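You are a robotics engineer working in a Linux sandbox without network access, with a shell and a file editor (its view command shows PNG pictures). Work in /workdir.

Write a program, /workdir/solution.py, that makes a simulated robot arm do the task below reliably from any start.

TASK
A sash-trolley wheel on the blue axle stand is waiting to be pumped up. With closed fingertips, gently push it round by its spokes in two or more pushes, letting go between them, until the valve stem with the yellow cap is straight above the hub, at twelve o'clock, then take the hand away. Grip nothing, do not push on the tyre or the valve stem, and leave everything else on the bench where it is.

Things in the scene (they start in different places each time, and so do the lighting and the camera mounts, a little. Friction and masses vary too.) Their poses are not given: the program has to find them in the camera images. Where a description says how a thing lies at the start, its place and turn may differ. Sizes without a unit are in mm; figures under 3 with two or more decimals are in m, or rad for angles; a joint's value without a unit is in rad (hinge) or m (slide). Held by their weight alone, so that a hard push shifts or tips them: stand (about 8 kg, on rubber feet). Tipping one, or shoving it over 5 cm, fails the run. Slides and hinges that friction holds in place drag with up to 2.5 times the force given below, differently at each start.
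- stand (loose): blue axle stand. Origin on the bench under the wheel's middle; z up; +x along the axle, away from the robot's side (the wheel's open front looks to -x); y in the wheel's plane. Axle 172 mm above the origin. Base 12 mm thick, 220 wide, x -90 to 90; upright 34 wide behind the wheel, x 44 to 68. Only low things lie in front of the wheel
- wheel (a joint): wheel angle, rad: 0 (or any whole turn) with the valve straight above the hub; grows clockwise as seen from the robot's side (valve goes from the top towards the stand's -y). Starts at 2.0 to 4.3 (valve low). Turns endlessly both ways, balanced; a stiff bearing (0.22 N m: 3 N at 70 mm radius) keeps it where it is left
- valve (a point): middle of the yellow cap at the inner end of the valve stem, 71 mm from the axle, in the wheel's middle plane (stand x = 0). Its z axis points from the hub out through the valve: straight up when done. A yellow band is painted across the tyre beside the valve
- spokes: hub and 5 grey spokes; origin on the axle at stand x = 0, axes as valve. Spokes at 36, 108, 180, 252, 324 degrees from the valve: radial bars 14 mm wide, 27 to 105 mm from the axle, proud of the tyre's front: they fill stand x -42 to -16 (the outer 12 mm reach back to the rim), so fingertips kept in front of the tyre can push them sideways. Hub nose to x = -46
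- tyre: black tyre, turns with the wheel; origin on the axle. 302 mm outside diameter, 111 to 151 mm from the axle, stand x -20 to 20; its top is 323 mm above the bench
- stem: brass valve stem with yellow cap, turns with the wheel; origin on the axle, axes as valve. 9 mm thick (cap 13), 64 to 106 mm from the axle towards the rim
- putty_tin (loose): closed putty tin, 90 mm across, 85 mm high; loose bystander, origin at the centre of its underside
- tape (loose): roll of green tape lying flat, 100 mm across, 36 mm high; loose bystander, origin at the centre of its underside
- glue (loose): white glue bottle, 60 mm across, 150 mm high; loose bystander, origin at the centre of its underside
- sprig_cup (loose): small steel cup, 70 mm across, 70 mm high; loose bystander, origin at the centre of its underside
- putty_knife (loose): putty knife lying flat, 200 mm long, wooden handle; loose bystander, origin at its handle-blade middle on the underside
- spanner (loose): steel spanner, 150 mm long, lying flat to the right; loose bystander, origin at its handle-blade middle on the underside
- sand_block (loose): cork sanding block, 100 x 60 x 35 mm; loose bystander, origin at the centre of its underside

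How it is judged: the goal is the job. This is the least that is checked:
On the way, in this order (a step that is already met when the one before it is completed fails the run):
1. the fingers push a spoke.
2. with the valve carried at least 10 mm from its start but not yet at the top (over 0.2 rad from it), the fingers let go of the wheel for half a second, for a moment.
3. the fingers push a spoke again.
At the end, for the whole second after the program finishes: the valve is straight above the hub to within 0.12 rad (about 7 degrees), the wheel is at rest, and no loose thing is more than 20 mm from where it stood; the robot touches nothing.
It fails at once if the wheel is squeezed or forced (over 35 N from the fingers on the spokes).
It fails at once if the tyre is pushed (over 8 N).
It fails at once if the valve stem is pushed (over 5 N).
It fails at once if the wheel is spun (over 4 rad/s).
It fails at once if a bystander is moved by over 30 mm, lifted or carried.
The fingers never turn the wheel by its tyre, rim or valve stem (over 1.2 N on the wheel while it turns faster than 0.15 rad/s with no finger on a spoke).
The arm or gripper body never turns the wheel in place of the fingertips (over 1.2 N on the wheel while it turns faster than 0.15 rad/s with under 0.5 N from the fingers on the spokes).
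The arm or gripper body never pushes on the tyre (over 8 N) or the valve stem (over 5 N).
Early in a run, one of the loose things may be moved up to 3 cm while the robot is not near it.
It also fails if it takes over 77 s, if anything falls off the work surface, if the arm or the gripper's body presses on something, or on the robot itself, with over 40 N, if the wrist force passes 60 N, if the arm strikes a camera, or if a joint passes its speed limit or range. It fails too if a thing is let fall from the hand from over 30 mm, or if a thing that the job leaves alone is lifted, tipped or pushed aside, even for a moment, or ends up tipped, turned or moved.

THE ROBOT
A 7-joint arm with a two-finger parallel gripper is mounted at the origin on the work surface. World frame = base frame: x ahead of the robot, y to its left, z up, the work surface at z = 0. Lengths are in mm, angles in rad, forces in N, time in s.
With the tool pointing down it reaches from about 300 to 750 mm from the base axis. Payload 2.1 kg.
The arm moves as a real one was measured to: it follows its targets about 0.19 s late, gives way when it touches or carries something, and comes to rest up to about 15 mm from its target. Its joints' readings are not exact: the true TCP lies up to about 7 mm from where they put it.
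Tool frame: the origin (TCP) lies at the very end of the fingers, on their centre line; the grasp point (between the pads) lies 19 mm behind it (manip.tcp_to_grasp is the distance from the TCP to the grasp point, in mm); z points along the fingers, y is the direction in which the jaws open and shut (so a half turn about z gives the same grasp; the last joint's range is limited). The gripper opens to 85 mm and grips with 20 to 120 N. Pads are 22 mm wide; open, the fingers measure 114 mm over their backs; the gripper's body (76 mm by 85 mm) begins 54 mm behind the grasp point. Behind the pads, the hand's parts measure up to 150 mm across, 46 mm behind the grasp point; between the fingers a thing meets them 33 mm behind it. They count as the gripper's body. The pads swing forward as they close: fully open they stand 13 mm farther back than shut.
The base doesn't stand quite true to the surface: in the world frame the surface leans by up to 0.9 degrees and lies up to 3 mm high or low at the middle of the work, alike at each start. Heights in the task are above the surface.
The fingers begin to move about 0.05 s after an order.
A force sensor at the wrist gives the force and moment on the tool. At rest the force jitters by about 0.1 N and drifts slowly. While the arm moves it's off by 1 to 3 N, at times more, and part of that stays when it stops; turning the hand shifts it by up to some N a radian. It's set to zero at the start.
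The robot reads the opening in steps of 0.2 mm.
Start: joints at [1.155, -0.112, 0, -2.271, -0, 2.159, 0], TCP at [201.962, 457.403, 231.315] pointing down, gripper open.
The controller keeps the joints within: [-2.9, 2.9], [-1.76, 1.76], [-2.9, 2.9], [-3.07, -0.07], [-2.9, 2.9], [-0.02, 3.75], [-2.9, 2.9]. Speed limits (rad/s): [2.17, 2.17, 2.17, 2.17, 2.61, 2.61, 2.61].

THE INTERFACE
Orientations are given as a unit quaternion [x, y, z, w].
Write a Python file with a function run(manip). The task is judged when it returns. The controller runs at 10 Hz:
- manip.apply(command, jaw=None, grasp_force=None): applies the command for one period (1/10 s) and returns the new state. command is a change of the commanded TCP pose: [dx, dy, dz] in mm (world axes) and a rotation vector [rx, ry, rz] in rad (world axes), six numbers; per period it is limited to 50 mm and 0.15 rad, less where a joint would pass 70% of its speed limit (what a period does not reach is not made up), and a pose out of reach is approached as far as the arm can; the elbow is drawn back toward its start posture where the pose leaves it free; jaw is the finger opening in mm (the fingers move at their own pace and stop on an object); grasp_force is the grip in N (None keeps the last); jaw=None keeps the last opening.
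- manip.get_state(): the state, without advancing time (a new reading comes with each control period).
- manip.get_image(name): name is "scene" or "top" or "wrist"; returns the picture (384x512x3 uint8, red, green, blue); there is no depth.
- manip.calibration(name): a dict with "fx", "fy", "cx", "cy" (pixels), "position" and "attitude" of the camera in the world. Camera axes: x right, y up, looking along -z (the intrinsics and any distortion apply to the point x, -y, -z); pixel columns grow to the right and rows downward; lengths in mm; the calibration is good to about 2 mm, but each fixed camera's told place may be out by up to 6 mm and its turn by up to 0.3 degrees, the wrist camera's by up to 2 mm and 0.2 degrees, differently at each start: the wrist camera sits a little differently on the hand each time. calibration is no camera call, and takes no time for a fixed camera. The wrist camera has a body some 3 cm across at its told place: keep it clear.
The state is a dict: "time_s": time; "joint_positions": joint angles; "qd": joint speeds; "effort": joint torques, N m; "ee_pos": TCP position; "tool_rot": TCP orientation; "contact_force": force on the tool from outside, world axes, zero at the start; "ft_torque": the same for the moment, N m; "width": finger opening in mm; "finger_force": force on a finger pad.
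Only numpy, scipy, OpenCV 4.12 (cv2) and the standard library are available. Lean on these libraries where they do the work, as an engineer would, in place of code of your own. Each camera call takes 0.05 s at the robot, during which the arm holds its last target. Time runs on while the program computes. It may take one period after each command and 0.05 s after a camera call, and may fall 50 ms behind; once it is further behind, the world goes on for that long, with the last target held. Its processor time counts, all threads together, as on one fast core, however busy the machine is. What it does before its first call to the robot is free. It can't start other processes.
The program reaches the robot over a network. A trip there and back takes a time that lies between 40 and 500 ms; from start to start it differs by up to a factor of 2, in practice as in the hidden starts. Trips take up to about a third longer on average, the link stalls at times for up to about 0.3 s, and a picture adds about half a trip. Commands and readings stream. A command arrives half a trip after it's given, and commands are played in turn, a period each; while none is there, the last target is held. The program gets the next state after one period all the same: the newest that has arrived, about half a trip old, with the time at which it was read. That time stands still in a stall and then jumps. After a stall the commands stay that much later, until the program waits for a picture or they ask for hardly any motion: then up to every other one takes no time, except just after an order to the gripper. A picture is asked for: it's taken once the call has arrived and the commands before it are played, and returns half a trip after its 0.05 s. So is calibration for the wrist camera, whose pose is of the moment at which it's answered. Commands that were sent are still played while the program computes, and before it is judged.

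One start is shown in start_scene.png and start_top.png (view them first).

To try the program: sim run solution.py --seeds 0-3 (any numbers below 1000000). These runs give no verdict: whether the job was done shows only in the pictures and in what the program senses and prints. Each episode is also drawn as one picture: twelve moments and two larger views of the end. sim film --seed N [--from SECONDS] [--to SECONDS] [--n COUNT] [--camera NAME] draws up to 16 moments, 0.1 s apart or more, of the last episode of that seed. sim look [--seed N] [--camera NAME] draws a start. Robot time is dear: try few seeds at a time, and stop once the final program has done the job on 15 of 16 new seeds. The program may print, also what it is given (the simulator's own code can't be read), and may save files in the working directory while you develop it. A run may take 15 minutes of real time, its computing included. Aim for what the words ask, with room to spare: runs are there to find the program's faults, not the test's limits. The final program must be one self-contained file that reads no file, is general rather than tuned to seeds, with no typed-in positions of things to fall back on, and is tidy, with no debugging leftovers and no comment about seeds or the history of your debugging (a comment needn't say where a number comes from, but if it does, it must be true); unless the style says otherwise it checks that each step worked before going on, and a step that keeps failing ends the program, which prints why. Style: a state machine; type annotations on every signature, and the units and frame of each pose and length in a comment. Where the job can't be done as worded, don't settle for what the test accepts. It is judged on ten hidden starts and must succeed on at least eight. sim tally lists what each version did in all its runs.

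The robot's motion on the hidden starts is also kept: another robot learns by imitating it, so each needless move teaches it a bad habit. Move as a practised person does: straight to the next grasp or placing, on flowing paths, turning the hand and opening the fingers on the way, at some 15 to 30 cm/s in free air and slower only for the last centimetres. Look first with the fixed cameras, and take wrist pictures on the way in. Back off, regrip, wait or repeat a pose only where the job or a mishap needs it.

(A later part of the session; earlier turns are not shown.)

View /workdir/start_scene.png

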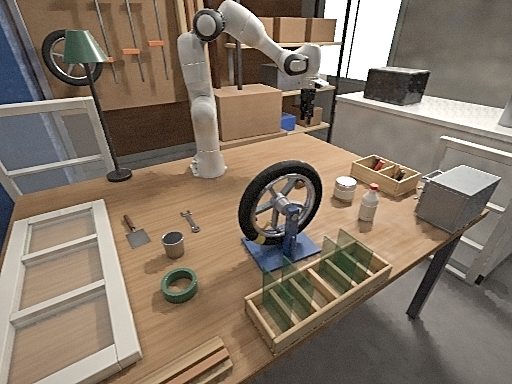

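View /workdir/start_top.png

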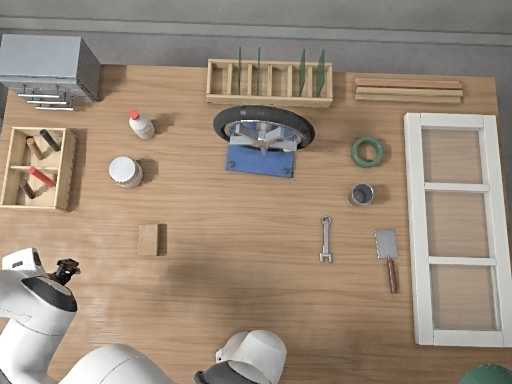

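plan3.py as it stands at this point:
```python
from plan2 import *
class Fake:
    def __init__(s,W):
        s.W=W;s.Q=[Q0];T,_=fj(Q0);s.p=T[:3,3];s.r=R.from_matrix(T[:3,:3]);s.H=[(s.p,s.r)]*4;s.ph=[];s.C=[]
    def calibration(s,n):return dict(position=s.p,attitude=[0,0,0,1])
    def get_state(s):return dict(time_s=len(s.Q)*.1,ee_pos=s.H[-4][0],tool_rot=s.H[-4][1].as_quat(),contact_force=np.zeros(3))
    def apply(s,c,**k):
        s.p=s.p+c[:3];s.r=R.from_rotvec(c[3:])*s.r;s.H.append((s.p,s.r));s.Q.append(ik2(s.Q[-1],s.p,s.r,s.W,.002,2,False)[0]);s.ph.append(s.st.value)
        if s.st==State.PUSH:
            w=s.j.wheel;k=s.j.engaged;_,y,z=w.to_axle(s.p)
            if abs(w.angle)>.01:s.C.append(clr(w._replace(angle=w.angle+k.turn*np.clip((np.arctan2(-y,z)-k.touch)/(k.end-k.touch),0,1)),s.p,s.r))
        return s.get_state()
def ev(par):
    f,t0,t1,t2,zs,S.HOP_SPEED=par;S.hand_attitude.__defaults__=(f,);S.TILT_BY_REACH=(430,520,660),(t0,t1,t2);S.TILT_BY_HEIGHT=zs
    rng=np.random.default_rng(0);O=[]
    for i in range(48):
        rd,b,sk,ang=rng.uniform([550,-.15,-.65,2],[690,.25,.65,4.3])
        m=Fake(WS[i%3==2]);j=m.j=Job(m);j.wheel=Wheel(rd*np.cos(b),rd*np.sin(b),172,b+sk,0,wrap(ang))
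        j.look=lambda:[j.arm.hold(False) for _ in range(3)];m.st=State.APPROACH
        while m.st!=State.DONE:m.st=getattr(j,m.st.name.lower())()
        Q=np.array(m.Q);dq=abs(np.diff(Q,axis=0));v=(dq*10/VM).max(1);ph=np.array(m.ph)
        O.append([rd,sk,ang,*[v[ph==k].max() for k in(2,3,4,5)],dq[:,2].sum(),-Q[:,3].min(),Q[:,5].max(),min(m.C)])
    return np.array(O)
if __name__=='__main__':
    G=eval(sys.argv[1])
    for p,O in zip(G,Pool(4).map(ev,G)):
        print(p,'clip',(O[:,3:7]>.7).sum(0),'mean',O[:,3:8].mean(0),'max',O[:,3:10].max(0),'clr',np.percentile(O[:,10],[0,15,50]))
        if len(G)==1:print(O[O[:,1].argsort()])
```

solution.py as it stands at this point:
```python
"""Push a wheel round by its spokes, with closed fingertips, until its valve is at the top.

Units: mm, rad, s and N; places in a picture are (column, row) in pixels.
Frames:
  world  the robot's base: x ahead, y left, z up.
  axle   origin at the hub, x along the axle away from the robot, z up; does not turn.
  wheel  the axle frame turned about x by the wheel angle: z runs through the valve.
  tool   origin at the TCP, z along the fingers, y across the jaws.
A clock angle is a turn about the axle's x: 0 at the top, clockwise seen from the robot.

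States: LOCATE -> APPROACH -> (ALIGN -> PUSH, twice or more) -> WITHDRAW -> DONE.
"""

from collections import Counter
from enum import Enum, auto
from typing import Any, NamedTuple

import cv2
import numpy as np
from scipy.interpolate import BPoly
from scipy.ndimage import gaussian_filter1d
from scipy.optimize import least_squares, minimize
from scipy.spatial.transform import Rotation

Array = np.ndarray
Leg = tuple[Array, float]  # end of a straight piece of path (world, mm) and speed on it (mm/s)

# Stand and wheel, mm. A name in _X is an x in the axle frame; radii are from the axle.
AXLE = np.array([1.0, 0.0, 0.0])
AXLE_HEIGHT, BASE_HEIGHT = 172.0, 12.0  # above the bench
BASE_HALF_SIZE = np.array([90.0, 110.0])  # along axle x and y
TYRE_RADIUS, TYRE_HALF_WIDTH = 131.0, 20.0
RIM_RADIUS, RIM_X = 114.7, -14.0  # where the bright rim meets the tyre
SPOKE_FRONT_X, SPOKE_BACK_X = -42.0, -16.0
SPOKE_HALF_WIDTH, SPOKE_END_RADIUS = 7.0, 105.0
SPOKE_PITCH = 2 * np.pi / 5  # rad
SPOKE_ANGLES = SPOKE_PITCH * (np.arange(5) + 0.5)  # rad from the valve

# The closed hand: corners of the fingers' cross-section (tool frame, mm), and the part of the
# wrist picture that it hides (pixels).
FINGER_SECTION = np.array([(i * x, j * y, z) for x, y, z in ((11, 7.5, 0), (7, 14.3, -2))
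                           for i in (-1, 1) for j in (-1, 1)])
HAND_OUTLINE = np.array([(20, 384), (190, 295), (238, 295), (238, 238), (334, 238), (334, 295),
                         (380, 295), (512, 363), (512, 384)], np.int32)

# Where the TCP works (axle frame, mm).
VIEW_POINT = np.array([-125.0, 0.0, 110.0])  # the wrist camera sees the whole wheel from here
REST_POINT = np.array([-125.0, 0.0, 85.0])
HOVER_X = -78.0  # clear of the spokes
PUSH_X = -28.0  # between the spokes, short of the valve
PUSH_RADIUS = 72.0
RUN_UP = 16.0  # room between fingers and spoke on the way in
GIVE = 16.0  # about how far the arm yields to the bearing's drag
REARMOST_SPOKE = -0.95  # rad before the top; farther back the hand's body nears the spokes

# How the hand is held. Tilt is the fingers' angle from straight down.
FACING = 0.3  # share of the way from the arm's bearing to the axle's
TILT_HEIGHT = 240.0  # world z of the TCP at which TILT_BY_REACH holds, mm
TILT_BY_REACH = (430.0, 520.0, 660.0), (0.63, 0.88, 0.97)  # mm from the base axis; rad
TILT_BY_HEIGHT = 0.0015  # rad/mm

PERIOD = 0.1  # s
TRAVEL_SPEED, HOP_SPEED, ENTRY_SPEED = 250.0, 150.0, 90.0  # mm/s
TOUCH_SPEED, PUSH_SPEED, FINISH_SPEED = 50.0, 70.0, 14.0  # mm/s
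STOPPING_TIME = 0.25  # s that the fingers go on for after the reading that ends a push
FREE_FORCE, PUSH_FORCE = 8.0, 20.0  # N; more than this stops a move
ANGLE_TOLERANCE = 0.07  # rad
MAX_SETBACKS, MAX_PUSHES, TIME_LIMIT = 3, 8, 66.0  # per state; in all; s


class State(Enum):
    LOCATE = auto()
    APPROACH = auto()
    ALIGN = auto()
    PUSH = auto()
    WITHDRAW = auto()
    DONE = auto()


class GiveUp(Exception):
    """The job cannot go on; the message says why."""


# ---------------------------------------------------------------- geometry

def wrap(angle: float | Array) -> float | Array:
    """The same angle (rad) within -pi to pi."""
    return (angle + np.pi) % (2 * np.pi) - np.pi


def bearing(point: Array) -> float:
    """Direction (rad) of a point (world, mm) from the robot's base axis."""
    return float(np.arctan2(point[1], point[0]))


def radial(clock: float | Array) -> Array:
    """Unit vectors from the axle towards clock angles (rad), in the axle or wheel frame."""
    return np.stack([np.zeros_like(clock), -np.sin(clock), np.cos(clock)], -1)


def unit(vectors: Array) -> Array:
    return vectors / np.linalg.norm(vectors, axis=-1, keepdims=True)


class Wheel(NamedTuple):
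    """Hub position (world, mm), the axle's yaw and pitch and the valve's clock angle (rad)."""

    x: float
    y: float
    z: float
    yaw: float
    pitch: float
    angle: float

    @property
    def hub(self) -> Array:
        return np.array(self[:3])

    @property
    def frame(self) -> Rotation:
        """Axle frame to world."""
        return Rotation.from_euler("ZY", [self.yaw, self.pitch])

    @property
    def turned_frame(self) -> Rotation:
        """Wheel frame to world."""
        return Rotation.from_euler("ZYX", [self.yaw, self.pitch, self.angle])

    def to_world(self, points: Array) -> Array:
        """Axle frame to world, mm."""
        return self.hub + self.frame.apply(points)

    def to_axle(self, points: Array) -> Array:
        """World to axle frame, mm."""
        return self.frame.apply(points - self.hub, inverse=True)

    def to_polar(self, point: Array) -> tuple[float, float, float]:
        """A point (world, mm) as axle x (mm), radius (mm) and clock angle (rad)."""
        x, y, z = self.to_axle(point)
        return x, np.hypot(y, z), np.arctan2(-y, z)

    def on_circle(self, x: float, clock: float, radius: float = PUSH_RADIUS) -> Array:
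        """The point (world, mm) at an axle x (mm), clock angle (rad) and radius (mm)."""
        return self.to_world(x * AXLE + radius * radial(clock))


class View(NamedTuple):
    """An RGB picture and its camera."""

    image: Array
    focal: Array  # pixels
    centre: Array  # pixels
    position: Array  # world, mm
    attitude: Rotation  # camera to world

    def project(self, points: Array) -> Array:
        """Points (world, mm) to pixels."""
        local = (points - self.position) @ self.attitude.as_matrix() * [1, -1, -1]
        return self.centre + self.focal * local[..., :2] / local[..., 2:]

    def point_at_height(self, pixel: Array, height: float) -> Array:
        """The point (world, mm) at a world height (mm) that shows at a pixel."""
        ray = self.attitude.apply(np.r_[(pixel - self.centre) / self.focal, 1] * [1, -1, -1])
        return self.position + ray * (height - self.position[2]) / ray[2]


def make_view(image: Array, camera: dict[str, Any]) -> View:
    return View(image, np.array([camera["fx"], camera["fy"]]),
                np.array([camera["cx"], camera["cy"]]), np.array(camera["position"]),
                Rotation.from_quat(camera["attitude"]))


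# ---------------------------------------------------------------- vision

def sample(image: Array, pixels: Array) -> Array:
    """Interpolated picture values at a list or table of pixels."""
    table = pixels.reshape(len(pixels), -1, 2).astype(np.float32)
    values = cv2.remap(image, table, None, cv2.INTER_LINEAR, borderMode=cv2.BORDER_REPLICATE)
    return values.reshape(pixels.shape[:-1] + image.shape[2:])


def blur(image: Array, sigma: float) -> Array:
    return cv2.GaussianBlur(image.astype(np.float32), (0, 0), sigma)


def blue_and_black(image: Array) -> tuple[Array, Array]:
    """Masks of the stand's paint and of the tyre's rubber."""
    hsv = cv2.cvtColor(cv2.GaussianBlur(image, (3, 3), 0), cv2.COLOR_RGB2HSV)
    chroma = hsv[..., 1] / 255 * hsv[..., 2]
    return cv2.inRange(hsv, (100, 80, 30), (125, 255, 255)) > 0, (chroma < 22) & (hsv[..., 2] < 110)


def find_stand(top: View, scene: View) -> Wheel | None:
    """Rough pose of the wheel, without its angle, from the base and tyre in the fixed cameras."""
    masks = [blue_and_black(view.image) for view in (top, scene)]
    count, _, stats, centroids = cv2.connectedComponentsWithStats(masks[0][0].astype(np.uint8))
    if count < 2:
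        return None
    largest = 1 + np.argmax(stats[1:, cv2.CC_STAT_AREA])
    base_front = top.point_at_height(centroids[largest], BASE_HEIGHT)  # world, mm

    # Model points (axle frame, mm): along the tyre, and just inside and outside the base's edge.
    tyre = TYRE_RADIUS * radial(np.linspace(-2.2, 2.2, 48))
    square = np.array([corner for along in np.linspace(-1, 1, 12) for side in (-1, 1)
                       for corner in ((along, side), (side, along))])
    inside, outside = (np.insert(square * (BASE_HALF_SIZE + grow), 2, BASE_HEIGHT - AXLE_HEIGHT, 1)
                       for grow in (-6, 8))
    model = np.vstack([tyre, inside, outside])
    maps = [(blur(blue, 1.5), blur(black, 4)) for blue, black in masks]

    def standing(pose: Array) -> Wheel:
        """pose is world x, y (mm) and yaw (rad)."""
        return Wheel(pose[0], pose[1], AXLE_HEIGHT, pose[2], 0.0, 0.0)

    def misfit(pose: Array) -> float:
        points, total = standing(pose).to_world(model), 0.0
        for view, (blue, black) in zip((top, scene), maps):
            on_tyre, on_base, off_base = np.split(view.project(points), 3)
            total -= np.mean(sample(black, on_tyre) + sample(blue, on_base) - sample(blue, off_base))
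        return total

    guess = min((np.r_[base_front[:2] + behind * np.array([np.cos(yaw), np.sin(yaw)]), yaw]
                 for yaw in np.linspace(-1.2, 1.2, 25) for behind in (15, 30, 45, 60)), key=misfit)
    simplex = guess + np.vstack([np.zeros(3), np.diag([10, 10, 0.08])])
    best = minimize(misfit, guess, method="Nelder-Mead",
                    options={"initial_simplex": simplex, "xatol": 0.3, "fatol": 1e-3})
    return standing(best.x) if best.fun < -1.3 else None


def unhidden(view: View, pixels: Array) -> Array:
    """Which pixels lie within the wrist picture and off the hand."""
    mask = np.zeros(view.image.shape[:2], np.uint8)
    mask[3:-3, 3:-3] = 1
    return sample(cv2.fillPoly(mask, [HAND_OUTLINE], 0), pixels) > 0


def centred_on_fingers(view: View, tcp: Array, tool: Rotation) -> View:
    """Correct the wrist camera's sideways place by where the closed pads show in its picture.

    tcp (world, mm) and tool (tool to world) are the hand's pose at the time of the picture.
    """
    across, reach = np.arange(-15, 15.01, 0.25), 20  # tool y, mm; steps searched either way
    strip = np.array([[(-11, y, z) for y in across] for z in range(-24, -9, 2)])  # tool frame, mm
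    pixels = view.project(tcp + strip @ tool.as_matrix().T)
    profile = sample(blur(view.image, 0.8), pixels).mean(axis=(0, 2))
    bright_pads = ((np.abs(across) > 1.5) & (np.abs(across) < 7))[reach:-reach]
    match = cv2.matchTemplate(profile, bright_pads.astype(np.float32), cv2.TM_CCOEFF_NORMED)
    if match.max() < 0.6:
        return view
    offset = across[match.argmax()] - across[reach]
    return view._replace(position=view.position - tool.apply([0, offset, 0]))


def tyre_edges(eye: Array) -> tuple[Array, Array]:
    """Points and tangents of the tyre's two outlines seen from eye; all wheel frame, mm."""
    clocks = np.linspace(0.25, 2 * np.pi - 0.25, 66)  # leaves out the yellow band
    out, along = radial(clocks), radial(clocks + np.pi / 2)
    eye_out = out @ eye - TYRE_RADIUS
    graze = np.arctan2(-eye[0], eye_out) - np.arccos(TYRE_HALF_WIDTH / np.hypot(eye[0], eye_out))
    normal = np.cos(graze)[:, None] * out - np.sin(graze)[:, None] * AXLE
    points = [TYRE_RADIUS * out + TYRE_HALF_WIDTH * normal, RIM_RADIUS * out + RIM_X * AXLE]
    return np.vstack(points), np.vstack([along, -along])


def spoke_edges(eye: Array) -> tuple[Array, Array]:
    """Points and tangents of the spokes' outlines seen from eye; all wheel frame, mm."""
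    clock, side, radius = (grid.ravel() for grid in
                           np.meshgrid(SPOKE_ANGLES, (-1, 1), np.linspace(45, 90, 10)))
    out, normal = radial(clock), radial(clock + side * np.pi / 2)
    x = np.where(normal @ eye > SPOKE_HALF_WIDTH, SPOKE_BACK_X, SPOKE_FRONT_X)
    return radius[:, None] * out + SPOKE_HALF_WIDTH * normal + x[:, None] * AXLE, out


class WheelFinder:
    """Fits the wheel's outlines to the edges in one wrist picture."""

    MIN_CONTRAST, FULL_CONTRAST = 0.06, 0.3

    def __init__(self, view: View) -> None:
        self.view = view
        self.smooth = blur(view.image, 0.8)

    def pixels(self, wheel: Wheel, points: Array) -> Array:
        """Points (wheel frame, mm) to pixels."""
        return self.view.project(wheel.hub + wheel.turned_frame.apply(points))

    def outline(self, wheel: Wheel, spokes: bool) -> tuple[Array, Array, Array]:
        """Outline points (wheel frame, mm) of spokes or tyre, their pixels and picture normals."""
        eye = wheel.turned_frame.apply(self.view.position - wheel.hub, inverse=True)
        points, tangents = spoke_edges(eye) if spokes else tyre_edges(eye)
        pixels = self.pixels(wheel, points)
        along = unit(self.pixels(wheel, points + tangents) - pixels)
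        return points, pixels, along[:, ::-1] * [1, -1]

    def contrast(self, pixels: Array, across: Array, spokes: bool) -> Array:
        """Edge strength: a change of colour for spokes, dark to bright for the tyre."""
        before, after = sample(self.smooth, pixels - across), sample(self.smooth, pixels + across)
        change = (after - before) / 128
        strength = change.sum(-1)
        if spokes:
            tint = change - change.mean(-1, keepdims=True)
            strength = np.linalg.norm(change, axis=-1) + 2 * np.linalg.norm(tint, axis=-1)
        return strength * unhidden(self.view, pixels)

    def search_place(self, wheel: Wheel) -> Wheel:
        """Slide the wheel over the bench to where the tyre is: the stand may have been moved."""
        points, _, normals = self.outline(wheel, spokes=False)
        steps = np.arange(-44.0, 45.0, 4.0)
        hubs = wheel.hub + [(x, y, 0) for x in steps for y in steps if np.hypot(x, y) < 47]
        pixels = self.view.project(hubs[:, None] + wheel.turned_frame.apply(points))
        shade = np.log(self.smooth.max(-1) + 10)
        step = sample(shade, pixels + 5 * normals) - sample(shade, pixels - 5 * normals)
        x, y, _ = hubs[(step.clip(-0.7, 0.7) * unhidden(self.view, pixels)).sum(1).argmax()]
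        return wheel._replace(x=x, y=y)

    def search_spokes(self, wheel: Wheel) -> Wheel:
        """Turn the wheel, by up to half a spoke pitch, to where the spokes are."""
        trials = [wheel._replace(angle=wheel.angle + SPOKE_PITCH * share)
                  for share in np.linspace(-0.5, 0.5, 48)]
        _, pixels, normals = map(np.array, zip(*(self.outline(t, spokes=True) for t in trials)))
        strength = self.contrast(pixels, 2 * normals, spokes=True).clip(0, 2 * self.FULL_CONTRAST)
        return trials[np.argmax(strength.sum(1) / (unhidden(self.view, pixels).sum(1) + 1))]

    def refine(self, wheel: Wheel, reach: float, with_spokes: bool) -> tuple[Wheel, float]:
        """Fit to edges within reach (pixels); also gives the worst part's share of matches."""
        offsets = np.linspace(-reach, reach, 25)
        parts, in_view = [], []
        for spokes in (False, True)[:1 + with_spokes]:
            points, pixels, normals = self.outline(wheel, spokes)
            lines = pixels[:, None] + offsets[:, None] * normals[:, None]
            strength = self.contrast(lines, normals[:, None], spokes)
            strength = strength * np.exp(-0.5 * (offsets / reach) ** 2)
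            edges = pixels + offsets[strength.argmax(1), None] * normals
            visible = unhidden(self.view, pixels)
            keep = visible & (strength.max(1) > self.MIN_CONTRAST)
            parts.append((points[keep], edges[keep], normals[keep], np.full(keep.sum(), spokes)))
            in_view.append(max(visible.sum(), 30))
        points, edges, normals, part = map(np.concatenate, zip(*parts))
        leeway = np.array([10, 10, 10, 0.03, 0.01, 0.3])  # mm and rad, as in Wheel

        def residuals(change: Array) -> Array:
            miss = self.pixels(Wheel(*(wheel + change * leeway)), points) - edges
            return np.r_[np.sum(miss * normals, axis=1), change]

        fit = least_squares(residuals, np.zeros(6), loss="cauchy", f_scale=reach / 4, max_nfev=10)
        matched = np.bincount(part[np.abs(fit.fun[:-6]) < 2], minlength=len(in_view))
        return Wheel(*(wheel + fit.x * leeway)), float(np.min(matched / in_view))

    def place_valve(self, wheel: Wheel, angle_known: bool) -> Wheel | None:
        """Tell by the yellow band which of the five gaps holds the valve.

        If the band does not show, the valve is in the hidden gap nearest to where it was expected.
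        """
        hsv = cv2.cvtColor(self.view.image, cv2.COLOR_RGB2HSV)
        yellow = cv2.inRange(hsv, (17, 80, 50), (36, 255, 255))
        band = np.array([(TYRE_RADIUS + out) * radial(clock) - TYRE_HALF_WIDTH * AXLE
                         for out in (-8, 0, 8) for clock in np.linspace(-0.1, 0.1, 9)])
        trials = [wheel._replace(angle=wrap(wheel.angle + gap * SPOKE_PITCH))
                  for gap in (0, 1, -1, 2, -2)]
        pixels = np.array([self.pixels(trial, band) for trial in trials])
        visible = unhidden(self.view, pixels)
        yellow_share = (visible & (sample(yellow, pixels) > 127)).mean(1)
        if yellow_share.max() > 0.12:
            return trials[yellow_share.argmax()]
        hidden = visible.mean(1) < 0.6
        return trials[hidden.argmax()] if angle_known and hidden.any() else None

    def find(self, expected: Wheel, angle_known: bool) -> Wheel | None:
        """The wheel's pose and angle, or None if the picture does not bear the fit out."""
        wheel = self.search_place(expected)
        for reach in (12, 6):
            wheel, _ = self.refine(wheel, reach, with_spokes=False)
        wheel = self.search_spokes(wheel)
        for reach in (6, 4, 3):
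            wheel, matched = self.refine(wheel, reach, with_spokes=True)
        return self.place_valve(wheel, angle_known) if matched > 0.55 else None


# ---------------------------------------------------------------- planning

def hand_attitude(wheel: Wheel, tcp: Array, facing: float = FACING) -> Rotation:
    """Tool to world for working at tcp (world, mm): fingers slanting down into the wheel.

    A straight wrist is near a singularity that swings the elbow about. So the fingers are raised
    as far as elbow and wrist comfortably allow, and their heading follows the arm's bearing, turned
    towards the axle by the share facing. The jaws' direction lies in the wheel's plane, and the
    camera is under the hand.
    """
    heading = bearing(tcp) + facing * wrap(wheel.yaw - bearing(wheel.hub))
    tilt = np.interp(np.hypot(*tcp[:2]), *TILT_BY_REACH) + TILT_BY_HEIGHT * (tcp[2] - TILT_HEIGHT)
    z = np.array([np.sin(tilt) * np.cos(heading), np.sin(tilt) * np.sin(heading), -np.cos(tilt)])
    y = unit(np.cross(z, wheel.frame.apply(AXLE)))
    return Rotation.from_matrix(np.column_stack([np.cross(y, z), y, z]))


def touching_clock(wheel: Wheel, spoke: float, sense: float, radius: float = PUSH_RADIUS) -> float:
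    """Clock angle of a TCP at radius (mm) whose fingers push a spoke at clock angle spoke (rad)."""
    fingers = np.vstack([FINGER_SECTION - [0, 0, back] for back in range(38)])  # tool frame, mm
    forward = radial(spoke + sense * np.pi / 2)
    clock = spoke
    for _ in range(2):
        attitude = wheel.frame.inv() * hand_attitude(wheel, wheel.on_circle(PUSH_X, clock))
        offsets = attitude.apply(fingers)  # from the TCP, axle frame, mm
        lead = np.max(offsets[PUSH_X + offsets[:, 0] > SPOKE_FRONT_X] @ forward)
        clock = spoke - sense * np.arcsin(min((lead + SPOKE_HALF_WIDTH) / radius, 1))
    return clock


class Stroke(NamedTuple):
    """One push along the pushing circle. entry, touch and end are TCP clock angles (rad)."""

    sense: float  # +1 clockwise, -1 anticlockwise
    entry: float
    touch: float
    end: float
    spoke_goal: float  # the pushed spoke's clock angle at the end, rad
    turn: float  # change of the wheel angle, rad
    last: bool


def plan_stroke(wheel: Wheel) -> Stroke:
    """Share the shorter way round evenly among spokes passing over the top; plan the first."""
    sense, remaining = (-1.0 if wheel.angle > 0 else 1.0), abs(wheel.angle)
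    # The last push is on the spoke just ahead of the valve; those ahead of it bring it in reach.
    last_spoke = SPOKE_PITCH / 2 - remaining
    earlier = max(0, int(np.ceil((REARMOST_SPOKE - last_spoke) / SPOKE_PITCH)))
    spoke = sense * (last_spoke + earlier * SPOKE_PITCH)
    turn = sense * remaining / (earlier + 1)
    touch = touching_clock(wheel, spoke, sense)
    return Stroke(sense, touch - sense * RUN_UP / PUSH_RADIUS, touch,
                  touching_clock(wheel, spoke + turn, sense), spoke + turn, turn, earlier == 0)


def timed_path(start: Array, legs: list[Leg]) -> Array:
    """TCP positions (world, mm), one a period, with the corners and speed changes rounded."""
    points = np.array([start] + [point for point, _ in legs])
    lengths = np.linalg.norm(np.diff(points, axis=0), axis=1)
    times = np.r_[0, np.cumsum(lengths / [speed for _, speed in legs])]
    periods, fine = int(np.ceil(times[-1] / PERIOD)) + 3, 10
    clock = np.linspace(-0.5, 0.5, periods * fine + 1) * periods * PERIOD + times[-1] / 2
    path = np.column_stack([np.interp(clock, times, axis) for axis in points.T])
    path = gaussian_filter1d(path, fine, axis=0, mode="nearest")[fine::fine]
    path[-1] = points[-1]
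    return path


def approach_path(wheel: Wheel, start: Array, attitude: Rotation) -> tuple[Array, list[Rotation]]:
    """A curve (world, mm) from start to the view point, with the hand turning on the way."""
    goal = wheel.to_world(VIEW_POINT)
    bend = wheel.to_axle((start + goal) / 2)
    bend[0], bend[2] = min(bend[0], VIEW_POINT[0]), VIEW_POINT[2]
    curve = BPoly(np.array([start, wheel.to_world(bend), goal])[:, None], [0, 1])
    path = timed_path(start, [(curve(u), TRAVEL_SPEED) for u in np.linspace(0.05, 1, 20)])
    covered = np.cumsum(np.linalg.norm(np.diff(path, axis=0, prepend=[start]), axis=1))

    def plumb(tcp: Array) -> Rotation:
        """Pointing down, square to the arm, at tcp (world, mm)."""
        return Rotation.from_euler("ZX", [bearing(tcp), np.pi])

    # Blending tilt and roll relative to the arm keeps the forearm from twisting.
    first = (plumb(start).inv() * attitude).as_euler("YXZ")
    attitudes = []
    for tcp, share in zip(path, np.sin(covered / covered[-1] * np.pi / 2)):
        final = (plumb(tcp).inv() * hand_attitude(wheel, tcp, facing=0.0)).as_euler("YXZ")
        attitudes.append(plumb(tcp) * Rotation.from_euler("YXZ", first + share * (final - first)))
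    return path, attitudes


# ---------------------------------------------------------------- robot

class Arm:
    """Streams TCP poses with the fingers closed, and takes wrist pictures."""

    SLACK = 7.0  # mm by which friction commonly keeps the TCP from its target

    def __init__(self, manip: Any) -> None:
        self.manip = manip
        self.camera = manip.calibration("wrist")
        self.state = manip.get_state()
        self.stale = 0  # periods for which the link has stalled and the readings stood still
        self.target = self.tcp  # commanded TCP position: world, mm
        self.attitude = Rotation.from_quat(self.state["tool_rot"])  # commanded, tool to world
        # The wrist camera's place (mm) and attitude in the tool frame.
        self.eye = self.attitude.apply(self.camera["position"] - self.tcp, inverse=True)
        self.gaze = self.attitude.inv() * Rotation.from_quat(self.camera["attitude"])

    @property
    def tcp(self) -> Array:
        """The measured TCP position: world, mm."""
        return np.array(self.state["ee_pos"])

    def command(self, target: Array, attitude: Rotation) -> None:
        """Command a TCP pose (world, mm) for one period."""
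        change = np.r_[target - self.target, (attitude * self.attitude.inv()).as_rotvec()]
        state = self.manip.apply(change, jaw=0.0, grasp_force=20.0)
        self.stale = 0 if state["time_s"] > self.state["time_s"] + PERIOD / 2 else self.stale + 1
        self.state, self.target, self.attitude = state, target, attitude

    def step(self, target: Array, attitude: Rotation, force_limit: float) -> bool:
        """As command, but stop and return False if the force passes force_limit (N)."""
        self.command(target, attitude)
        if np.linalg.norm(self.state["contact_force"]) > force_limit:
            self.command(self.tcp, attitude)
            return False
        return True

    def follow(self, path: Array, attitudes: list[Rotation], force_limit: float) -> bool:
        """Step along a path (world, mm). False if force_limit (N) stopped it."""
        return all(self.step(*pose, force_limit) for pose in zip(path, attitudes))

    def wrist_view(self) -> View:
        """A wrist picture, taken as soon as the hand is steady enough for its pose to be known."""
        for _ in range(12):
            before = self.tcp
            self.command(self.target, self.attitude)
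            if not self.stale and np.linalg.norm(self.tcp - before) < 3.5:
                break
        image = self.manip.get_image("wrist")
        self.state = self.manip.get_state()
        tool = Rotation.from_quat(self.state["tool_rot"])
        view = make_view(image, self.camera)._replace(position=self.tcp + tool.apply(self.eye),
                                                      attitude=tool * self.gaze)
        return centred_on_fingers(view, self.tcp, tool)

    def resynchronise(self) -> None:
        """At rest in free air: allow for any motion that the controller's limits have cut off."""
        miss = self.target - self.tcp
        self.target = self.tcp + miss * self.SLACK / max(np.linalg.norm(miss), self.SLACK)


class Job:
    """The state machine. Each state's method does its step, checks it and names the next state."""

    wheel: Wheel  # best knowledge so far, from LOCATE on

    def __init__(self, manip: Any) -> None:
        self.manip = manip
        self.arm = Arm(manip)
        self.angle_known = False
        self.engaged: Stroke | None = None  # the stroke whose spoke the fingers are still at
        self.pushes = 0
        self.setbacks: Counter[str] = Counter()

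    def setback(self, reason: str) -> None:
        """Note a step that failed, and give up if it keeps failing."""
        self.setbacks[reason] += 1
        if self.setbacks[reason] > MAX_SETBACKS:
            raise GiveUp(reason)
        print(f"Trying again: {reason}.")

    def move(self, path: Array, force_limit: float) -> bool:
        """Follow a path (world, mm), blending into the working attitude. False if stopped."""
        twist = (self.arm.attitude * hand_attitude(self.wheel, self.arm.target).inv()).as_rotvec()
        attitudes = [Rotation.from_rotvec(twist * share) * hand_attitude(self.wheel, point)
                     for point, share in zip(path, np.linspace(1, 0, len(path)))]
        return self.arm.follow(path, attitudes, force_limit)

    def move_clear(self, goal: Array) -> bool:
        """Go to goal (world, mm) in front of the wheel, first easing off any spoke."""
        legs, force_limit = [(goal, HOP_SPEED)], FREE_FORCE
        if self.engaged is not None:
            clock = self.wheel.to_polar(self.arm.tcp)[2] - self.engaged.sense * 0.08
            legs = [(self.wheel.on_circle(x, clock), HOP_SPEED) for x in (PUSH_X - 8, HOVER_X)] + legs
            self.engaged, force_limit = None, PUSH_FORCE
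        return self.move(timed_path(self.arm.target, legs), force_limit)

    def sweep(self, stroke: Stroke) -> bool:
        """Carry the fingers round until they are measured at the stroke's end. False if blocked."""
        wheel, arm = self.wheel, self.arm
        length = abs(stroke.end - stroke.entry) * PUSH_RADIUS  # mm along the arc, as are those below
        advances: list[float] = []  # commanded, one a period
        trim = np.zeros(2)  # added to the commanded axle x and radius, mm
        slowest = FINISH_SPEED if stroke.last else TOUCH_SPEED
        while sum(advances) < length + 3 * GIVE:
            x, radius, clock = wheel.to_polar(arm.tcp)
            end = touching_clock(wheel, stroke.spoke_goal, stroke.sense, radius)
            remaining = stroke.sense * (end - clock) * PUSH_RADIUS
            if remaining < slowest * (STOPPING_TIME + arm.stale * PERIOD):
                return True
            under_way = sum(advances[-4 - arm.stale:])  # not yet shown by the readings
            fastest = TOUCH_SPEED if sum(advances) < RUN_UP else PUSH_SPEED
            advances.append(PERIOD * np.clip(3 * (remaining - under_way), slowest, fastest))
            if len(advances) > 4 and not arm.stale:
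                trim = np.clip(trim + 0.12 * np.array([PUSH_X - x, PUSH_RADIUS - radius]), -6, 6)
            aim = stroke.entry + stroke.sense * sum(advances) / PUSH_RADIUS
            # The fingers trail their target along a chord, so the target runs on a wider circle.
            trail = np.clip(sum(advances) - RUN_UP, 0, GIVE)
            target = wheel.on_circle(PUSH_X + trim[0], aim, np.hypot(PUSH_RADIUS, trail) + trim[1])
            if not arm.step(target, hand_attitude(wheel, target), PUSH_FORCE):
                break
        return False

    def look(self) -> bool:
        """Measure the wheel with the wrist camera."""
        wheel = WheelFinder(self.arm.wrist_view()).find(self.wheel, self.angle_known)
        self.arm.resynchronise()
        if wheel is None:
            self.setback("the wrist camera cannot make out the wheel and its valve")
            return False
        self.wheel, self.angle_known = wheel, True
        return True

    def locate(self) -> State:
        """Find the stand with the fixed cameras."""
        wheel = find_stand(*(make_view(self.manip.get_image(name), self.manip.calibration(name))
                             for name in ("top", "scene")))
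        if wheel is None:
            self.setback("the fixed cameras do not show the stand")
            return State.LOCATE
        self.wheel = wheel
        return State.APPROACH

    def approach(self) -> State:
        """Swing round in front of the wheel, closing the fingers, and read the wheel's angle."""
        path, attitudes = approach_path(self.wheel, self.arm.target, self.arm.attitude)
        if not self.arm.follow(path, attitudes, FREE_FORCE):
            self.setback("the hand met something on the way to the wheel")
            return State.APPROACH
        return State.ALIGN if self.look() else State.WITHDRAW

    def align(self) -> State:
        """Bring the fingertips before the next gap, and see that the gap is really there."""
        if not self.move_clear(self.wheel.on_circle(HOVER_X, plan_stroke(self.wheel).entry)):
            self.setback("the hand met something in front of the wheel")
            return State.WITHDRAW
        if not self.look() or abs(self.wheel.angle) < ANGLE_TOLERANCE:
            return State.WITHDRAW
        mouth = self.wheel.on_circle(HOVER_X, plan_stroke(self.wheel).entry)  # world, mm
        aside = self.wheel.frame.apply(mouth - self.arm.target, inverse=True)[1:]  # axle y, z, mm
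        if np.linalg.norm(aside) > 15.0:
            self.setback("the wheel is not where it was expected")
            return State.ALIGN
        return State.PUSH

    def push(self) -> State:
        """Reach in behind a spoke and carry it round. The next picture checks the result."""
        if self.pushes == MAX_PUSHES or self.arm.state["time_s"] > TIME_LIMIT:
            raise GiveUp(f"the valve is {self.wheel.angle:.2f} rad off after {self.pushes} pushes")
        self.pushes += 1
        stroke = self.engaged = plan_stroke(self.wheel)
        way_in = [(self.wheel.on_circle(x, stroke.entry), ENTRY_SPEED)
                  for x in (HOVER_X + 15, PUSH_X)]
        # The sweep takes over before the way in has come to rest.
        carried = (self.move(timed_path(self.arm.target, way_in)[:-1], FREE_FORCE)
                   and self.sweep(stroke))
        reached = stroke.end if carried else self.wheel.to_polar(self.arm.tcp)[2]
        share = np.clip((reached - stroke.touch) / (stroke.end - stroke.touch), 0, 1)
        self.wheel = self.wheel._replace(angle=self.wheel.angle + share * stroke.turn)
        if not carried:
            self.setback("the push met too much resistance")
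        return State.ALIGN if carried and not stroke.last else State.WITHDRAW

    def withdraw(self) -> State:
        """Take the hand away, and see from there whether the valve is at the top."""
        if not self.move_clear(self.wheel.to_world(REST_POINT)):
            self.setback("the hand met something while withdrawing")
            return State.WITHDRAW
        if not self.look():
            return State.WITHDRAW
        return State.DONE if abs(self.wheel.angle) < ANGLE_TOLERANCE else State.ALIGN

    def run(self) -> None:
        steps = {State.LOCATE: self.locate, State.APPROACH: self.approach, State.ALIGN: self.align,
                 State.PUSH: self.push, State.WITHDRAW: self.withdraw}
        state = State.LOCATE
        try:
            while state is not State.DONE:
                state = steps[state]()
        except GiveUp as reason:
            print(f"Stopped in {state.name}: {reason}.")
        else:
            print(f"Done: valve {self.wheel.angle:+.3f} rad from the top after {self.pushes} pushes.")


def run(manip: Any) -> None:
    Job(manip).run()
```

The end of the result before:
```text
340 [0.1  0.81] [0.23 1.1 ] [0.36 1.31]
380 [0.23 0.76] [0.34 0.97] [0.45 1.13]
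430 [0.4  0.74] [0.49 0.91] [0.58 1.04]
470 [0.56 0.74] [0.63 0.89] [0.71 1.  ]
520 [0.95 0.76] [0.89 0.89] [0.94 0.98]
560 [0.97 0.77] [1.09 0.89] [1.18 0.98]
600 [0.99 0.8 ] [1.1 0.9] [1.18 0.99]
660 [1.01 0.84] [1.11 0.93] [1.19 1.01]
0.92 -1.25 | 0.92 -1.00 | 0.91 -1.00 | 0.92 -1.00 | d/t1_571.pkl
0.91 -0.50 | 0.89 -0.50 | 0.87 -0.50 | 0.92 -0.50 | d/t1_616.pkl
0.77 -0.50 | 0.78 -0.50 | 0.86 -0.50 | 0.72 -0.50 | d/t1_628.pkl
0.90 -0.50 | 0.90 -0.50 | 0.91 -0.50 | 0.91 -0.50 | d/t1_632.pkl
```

```bash
cd /workdir; python3 - <<'E'
import pickle,glob,cv2,numpy as np
cv2.imwrite('a.png',np.vstack([cv2.resize(pickle.load(open(f,'rb'))['ims'][1][0][240:300,226:346],None,fx=4,fy=4) for f in sorted(glob.glob('d/t1*'))])[...,::-1])
E
```

View /workdir/a.png

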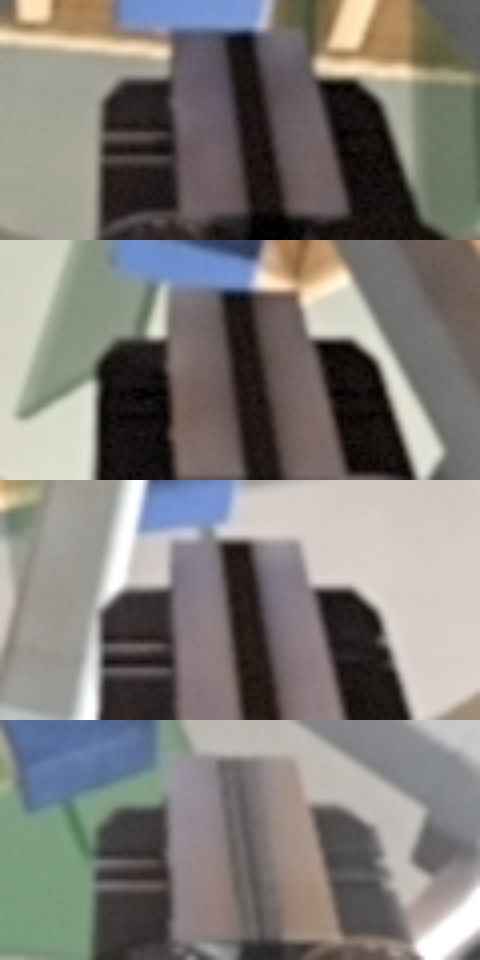

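```bash
cd /workdir; cat > ed.py <<'E'
s=open('/workdir/solution.py').read()
def cut(a,b,new):
    global s
    i=s.index(a);j=s.index(b,i);s=s[:i]+new+s[j:]
def rep(a,b):
    global s
    assert a in s,a
    s=s.replace(a,b,1)
def save():open('/workdir/solution.py','w').write(s)
E
python3 - <<'E'
from ed import *
cut("def centred_on_fingers","def tyre_edges","")
rep("        view = make_view(image, self.camera)","        return make_view(image, self.camera)")
rep("        return centred_on_fingers(view, self.tcp, tool)\n","")
rep("(430.0, 520.0, 660.0), (0.63, 0.88, 0.97)","(340.0, 470.0, 520.0, 660.0), (0.22, 0.68, 0.85, 0.95)")
save()
E
sed -i 's/f,t0,t1,t2,zs,S.HOP_SPEED=par.*/S.hand_attitude.__defaults__=(par,)/; s/j.arm.hold(False)/j.arm.command(j.arm.target,j.arm.attitude)/' plan3.py; python3 plan3.py "[.15,.25,.3,.4]"; cat solution.py tail.py > dev.py; sim run dev.py --seeds 2-5
```

```text
0.15 clip [17  2  0  6] mean [0.7  0.38 0.17 0.38 1.85] max [1.69 1.04 0.6  1.28 3.27 2.97 3.63] clr [0.   1.59 5.28]
0.25 clip [17  5  0  6] mean [0.7  0.39 0.17 0.48 1.99] max [1.69 0.91 0.57 3.43 3.42 2.97 3.68] clr [0.   2.84 5.65]
0.3 clip [17  4  0  6] mean [0.7  0.41 0.19 0.49 2.23] max [1.69 0.86 0.7  2.6  7.07 2.97 3.67] clr [0.   3.61 6.05]
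0.4 clip [17  7  0 10] mean [0.7  0.48 0.21 0.55 2.5 ] max [1.69 1.2  0.68 3.09 5.68 2.97 3.74] clr [2.13 4.49 6.85]
seed 2: stopped at 0.57 s: the program stopped with an error, or used up its computing time (0.57 s)
  peaks (forces smoothed over 0.04 s; joint_speed as a share of its limit): {'wrist_N': 0.06, 'joint_speed': 0.0}
  printed:
    Traceback (most recent call last):
      File "/workdir/dev.py", line 673, in run
        j=_L['j']=Job(manip);j.run();del _L['j']
                             ~~~~~^^
      File "/workdir/dev.py", line 650, in run
        state = steps[state]()
      File "/workdir/dev.py", line 598, in approach
        if not self.arm.follow(path, attitudes, FREE_FORCE):
               ~~~~~~~~~~~~~~~^^^^^^^^^^^^^^^^^^^^^^^^^^^^^
      File "/workdir/dev.py", line 492, in follow
        return all(self.step(*pose, force_limit) for pose in zip(path, attitudes))
      File "/workdir/dev.py", line 492, in <genexpr>
        return all(self.step(*pose, force_limit) for pose in zip(path, attitudes))
                   ~~~~~~~~~^^^^^^^^^^^^^^^^^^^^
      File "/workdir/dev.py", line 669, in _s
        _step(s,*a,**k);j=_L['j'];_L['tg']=s.target;_L['log'].append((s.state,s.target,s.trim,tuple(j.wheel),j.engaged and tuple(j.engaged),s.attitude.as_quat()))
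                                                                                       ^^^^^^
    AttributeError: 'Arm' object has no attribute 'trim'
seed 3: stopped at 0.57 s: the program stopped with an error, or used up its computing time (0.57 s)
  peaks (forces smoothed over 0.04 s; joint_speed as a share of its limit): {'wrist_N': 0.03, 'joint_speed': 0.0}
  printed:
    Traceback (most recent call last):
      File "/workdir/dev.py", line 673, in run
        j=_L['j']=Job(manip);j.run();del _L['j']
                             ~~~~~^^
      File "/workdir/dev.py", line 650, in run
        state = steps[state]()
      File "/workdir/dev.py", line 598, in approach
        if not self.arm.follow(path, attitudes, FREE_FORCE):
               ~~~~~~~~~~~~~~~^^^^^^^^^^^^^^^^^^^^^^^^^^^^^
      File "/workdir/dev.py", line 492, in follow
        return all(self.step(*pose, force_limit) for pose in zip(path, attitudes))
      File "/workdir/dev.py", line 492, in <genexpr>
        return all(self.step(*pose, force_limit) for pose in zip(path, attitudes))
                   ~~~~~~~~~^^^^^^^^^^^^^^^^^^^^
      File "/workdir/dev.py", line 669, in _s
        _step(s,*a,**k);j=_L['j'];_L['tg']=s.target;_L['log'].append((s.state,s.target,s.trim,tuple(j.wheel),j.engaged and tuple(j.engaged),s.attitude.as_quat()))
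                                                                                       ^^^^^^
    AttributeError: 'Arm' object has no attribute 'trim'
seed 4: stopped at 0.58 s: the program stopped with an error, or used up its computing time (0.58 s)
  peaks (forces smoothed over 0.04 s; joint_speed as a share of its limit): {'wrist_N': 0.03, 'joint_speed': 0.0}
  printed:
    Traceback (most recent call last):
      File "/workdir/dev.py", line 673, in run
        j=_L['j']=Job(manip);j.run();del _L['j']
                             ~~~~~^^
      File "/workdir/dev.py", line 650, in run
        state = steps[state]()
      File "/workdir/dev.py", line 598, in approach
        if not self.arm.follow(path, attitudes, FREE_FORCE):
               ~~~~~~~~~~~~~~~^^^^^^^^^^^^^^^^^^^^^^^^^^^^^
      File "/workdir/dev.py", line 492, in follow
        return all(self.step(*pose, force_limit) for pose in zip(path, attitudes))
      File "/workdir/dev.py", line 492, in <genexpr>
        return all(self.step(*pose, force_limit) for pose in zip(path, attitudes))
                   ~~~~~~~~~^^^^^^^^^^^^^^^^^^^^
      File "/workdir/dev.py", line 669, in _s
        _step(s,*a,**k);j=_L['j'];_L['tg']=s.target;_L['log'].append((s.state,s.target,s.trim,tuple(j.wheel),j.engaged and tuple(j.engaged),s.attitude.as_quat()))
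                                                                                       ^^^^^^
    AttributeError: 'Arm' object has no attribute 'trim'
seed 5: stopped at 0.76 s: the program stopped with an error, or used up its computing time (0.76 s)
  peaks (forces smoothed over 0.04 s; joint_speed as a share of its limit): {'wrist_N': 0.03, 'joint_speed': 0.0}
  printed:
    Traceback (most recent call last):
      File "/workdir/dev.py", line 673, in run
        j=_L['j']=Job(manip);j.run();del _L['j']
                             ~~~~~^^
      File "/workdir/dev.py", line 650, in run
        state = steps[state]()
      File "/workdir/dev.py", line 598, in approach
        if not self.arm.follow(path, attitudes, FREE_FORCE):
               ~~~~~~~~~~~~~~~^^^^^^^^^^^^^^^^^^^^^^^^^^^^^
      File "/workdir/dev.py", line 492, in follow
        return all(self.step(*pose, force_limit) for pose in zip(path, attitudes))
      File "/workdir/dev.py", line 492, in <genexpr>
        return all(self.step(*pose, force_limit) for pose in zip(path, attitudes))
                   ~~~~~~~~~^^^^^^^^^^^^^^^^^^^^
      File "/workdir/dev.py", line 669, in _s
        _step(s,*a,**k);j=_L['j'];_L['tg']=s.target;_L['log'].append((s.state,s.target,s.trim,tuple(j.wheel),j.engaged and tuple(j.engaged),s.attitude.as_quat()))
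                                                                                       ^^^^^^
    AttributeError: 'Arm' object has no attribute 'trim'
seed 2 drawn, picture: /workdir/pics/film_17_2.png
seed 3 drawn, picture: /workdir/pics/film_17_3.png
seed 4 drawn, picture: /workdir/pics/film_17_4.png
seed 5 drawn, picture: /workdir/pics/film_17_5.png
4 run
```

```bash
cd /workdir; sed -i 's/s.trim,/np.zeros(3),/; s/Arm.step/Arm.command/g' tail.py; python3 - <<'E'
from ed import *
rep("    goal = wheel.to_world(VIEW_POINT)\n","    goal = wheel.to_world(VIEW_POINT)\n    goal[:2] *= min(1, VIEW_REACH / np.hypot(*goal[:2]))\n")
rep("REST_POINT = ","VIEW_REACH = 900.0\nREST_POINT = ")
save()
E
cp solution.py s0.py; sed -i 's/^    for p,O in zip(G,Pool(4).map(ev,G)):/    for p,O in zip(G,Pool(2).map(ev,G)):/' plan3.py
for v in 's/= 900.0/= 460.0/;s/-125.0, 0.0, 85.0/-110.0, 0.0, 130.0/' 's/= 900.0/= 485.0/;s/-125.0, 0.0, 85.0/-110.0, 0.0, 70.0/'  's/= 900.0/= 440.0/;s/-125.0, 0.0, 110.0/-125.0, 0.0, 80.0/;s/-125.0, 0.0, 85.0/-110.0, 0.0, 50.0/' 's/= 900.0/= 470.0/;s/-125.0, 0.0, 110.0/-125.0, 0.0, 70.0/;s/150.0, 90/125.0, 90/' 's/np.sin(covered \/ covered\[-1\] \* np.pi \/ 2)/np.minimum(1,2.5*covered\/covered[-1])/' 's/plumb(tcp).inv() \* hand_attitude(wheel, tcp/plumb(goal).inv() * hand_attitude(wheel, goal/;s/np.sin(covered \/ covered\[-1\] \* np.pi \/ 2)/covered\/covered[-1]/;s/= 900.0/= 490.0/'; do echo $v; sed "$v" s0.py > solution.py;  python3 plan3.py "[.2,.3]"; done; cp s0.py solution.py
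```

```text
s/= 900.0/= 460.0/;s/-125.0, 0.0, 85.0/-110.0, 0.0, 130.0/
0.2 clip [ 0 28  1  2] mean [0.38 0.76 0.21 0.36 2.27] max [0.54 1.58 1.13 1.47 7.21 2.97 3.65] clr [0.   2.25 5.32]
0.3 clip [ 0 22  1  3] mean [0.38 0.79 0.21 0.41 2.47] max [0.54 2.69 0.75 2.68 6.53 2.97 3.75] clr [0.   3.61 6.05]
s/= 900.0/= 485.0/;s/-125.0, 0.0, 85.0/-110.0, 0.0, 70.0/
0.2 clip [ 0 22  0  2] mean [0.4  0.65 0.18 0.32 1.97] max [0.53 1.26 0.59 1.47 3.21 2.97 3.66] clr [0.   2.25 5.32]
0.3 clip [ 0 21  0  3] mean [0.4  0.65 0.2  0.38 2.26] max [0.53 1.3  0.55 2.46 6.47 2.97 3.69] clr [0.   3.61 6.05]
s/= 900.0/= 440.0/;s/-125.0, 0.0, 110.0/-125.0, 0.0, 80.0/;s/-125.0, 0.0, 85.0/-110.0, 0.0, 50.0/
0.2 clip [ 0 29  1  2] mean [0.4  0.86 0.21 0.31 2.27] max [0.55 1.67 0.99 1.49 6.88 2.97 3.67] clr [0.   2.25 5.32]
0.3 clip [ 0 27  1  2] mean [0.4  0.83 0.23 0.36 2.46] max [0.55 2.18 1.68 2.89 6.14 2.97 3.66] clr [0.   3.61 6.05]
s/= 900.0/= 470.0/;s/-125.0, 0.0, 110.0/-125.0, 0.0, 70.0/;s/150.0, 90/125.0, 90/
0.2 clip [ 0 23  1  4] mean [0.4  0.66 0.2  0.35 2.09] max [0.54 1.27 1.48 1.19 3.41 2.97 3.67] clr [0.   2.25 5.32]
0.3 clip [ 0 21  0  6] mean [0.4  0.66 0.2  0.44 2.39] max [0.54 1.94 0.53 2.66 6.69 2.97 3.75] clr [0.   3.61 6.05]
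s/np.sin(covered \/ covered\[-1\] \* np.pi \/ 2)/np.minimum(1,2.5*covered\/covered[-1])/
0.2 clip [17  5  0  6] mean [0.72 0.37 0.16 0.41 1.83] max [1.56 0.97 0.59 1.53 3.21 2.97 3.64] clr [0.   2.25 5.32]
0.3 clip [17  4  1  6] mean [0.72 0.4  0.19 0.49 2.17] max [1.56 0.86 0.73 2.62 7.19 2.97 3.67] clr [0.   3.61 6.05]
s/plumb(tcp).inv() \* hand_attitude(wheel, tcp/plumb(goal).inv() a.png b.png c.png cal.py cap.py co.py d dev.py e.png ed.py fit.py ikf.py ikm.py kin.py lg.py off.py pics plan.py plan2.py plan3.py s0.py sh.py solution.py start_scene.png start_top.png t1.py tail.py v.py hand_attitude(wheel, goal/;s/np.sin(covered \/ covered\[-1\] \* np.pi \/ 2)/covered\/covered[-1]/;s/= 900.0/= 490.0/
0.2 clip [0 6 0 6] mean [0.36 0.51 0.16 0.4  1.82] max [0.44 0.95 0.51 1.53 3.18 3.   3.64] clr [0.   2.25 5.32]
0.3 clip [ 0 10  1  6] mean [0.36 0.52 0.21 0.5  2.15] max [0.44 0.87 1.79 2.61 6.14 3.   3.67] clr [0.   3.61 6.05]
```

```bash
cd /workdir; python3 - <<'E'
from ed import *
cut("    attitudes = []\n","# ---------------------------------------------------------------- robot",'''    final = (plumb(goal).inv() * hand_attitude(wheel, goal, facing=0.0)).as_euler("YXZ")
    shares = 1 - (1 - covered / covered[-1]) ** PP[0]
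    return path, [plumb(tcp) * Rotation.from_euler("YXZ", first + share * (final - first))
                  for tcp, share in zip(path, shares)]


''')
rep("wheel.to_axle((start + goal) / 2)","wheel.to_axle((start + goal) * PP[1])")
rep("-125.0, 0.0, 85.0","-115.0, 0.0, 90.0")
save()
E
sed -i 's/S.hand_attitude.__defaults__=(par,)/S.hand_attitude.__defaults__=(.25,);S.PP=par;S.VIEW_REACH=par[2];S.VIEW_POINT[2]=par[3]/; s/Pool(2)/Pool(4)/; s/,.mean.,O/,(O[:,8]>2.975).sum(),"mean",O/' plan3.py; python3 plan3.py "list(itertools.product((1,1.3,1.7),(.5,.6),(520,900),(110,85)))"
```

```text
(1, 0.5, 520, 110) clip [11  2  0  6] 13 mean [0.49 0.36 0.16 0.39 1.79] max [0.93 0.75 0.48 2.1  3.38 3.01 3.66] clr [0.   2.84 5.65]
(1, 0.5, 520, 85) clip [12  4  0  6] 16 mean [0.51 0.37 0.16 0.39 1.8 ] max [1.01 0.82 0.48 2.1  3.41 3.02 3.65] clr [0.   2.84 5.65]
(1, 0.5, 900, 110) clip [11  2  0  6] 8 mean [0.51 0.35 0.16 0.39 1.8 ] max [1.02 0.75 0.48 2.1  3.38 3.   3.66] clr [0.   2.84 5.65]
(1, 0.5, 900, 85) clip [12  4  0  6] 11 mean [0.52 0.37 0.16 0.39 1.81] max [1.06 0.82 0.48 2.1  3.41 3.02 3.65] clr [0.   2.84 5.65]
(1, 0.6, 520, 110) clip [11  2  0  6] 6 mean [0.48 0.36 0.16 0.39 1.8 ] max [0.93 0.74 0.47 2.1  3.45 3.   3.67] clr [0.   2.84 5.65]
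(1, 0.6, 520, 85) clip [11  4  0  6] 6 mean [0.51 0.37 0.16 0.39 1.81] max [1.01 0.85 0.46 2.09 3.48 3.02 3.66] clr [0.   2.84 5.65]
(1, 0.6, 900, 110) clip [11  2  0  6] 5 mean [0.5  0.35 0.16 0.39 1.81] max [1.09 0.74 0.47 2.1  3.45 3.   3.67] clr [0.   2.84 5.65]
(1, 0.6, 900, 85) clip [12  4  0  6] 6 mean [0.53 0.37 0.16 0.39 1.83] max [1.06 0.85 0.46 2.09 3.48 3.02 3.66] clr [0.   2.84 5.65]
(1.3, 0.5, 520, 110) clip [1 1 0 6] 38 mean [0.43 0.35 0.16 0.39 1.69] max [0.71 0.76 0.47 2.11 3.31 3.07 3.65] clr [0.   2.84 5.65]
(1.3, 0.5, 520, 85) clip [1 3 0 6] 41 mean [0.44 0.35 0.16 0.39 1.69] max [0.74 0.79 0.46 2.11 3.33 3.07 3.65] clr [0.   2.84 5.65]
(1.3, 0.5, 900, 110) clip [1 1 0 6] 31 mean [0.43 0.34 0.16 0.39 1.7 ] max [0.73 0.76 0.47 2.11 3.31 3.06 3.65] clr [0.   2.84 5.65]
(1.3, 0.5, 900, 85) clip [4 3 0 6] 34 mean [0.45 0.35 0.16 0.39 1.7 ] max [0.76 0.79 0.46 2.11 3.33 3.07 3.65] clr [0.   2.84 5.65]
(1.3, 0.6, 520, 110) clip [1 1 0 6] 18 mean [0.41 0.35 0.16 0.39 1.7 ] max [0.7  0.75 0.45 2.1  3.38 3.06 3.66] clr [0.   2.84 5.65]
(1.3, 0.6, 520, 85) clip [1 3 0 6] 19 mean [0.43 0.35 0.16 0.39 1.71] max [0.74 0.82 0.44 2.1  3.41 3.07 3.65] clr [0.   2.84 5.65]
(1.3, 0.6, 900, 110) clip [1 1 0 6] 12 mean [0.41 0.34 0.16 0.39 1.7 ] max [0.73 0.75 0.45 2.1  3.38 3.06 3.66] clr [0.   2.84 5.65]
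(1.3, 0.6, 900, 85) clip [3 3 0 6] 13 mean [0.43 0.35 0.16 0.39 1.72] max [0.76 0.82 0.44 2.1  3.41 3.07 3.65] clr [0.   2.84 5.65]
(1.7, 0.5, 520, 110) clip [0 1 0 6] 48 mean [0.43 0.34 0.16 0.39 1.61] max [0.58 0.77 0.45 2.12 3.25 3.07 3.65] clr [0.   2.84 5.65]
(1.7, 0.5, 520, 85) clip [0 3 0 6] 48 mean [0.44 0.34 0.16 0.39 1.61] max [0.6  0.76 0.44 2.12 3.27 3.07 3.65] clr [0.   2.84 5.65]
(1.7, 0.5, 900, 110) clip [0 1 0 6] 48 mean [0.43 0.34 0.16 0.39 1.61] max [0.59 0.77 0.45 2.12 3.25 3.07 3.65] clr [0.   2.84 5.65]
(1.7, 0.5, 900, 85) clip [0 3 0 6] 48 mean [0.44 0.34 0.16 0.39 1.61] max [0.61 0.76 0.44 2.12 3.27 3.07 3.65] clr [0.   2.84 5.65]
(1.7, 0.6, 520, 110) clip [0 1 0 6] 26 mean [0.38 0.34 0.16 0.39 1.6 ] max [0.57 0.76 0.44 2.11 3.3  3.07 3.65] clr [0.   2.84 5.65]
(1.7, 0.6, 520, 85) clip [0 2 0 6] 27 mean [0.39 0.34 0.16 0.39 1.61] max [0.59 0.78 0.44 2.11 3.34 3.07 3.65] clr [0.   2.84 5.65]
(1.7, 0.6, 900, 110) clip [0 1 0 6] 24 mean [0.38 0.33 0.16 0.39 1.61] max [0.59 0.76 0.44 2.11 3.3  3.07 3.65] clr [0.   2.84 5.65]
(1.7, 0.6, 900, 85) clip [0 2 0 6] 25 mean [0.4  0.34 0.16 0.39 1.62] max [0.61 0.78 0.44 2.11 3.34 3.07 3.65] clr [0.   2.84 5.65]
```

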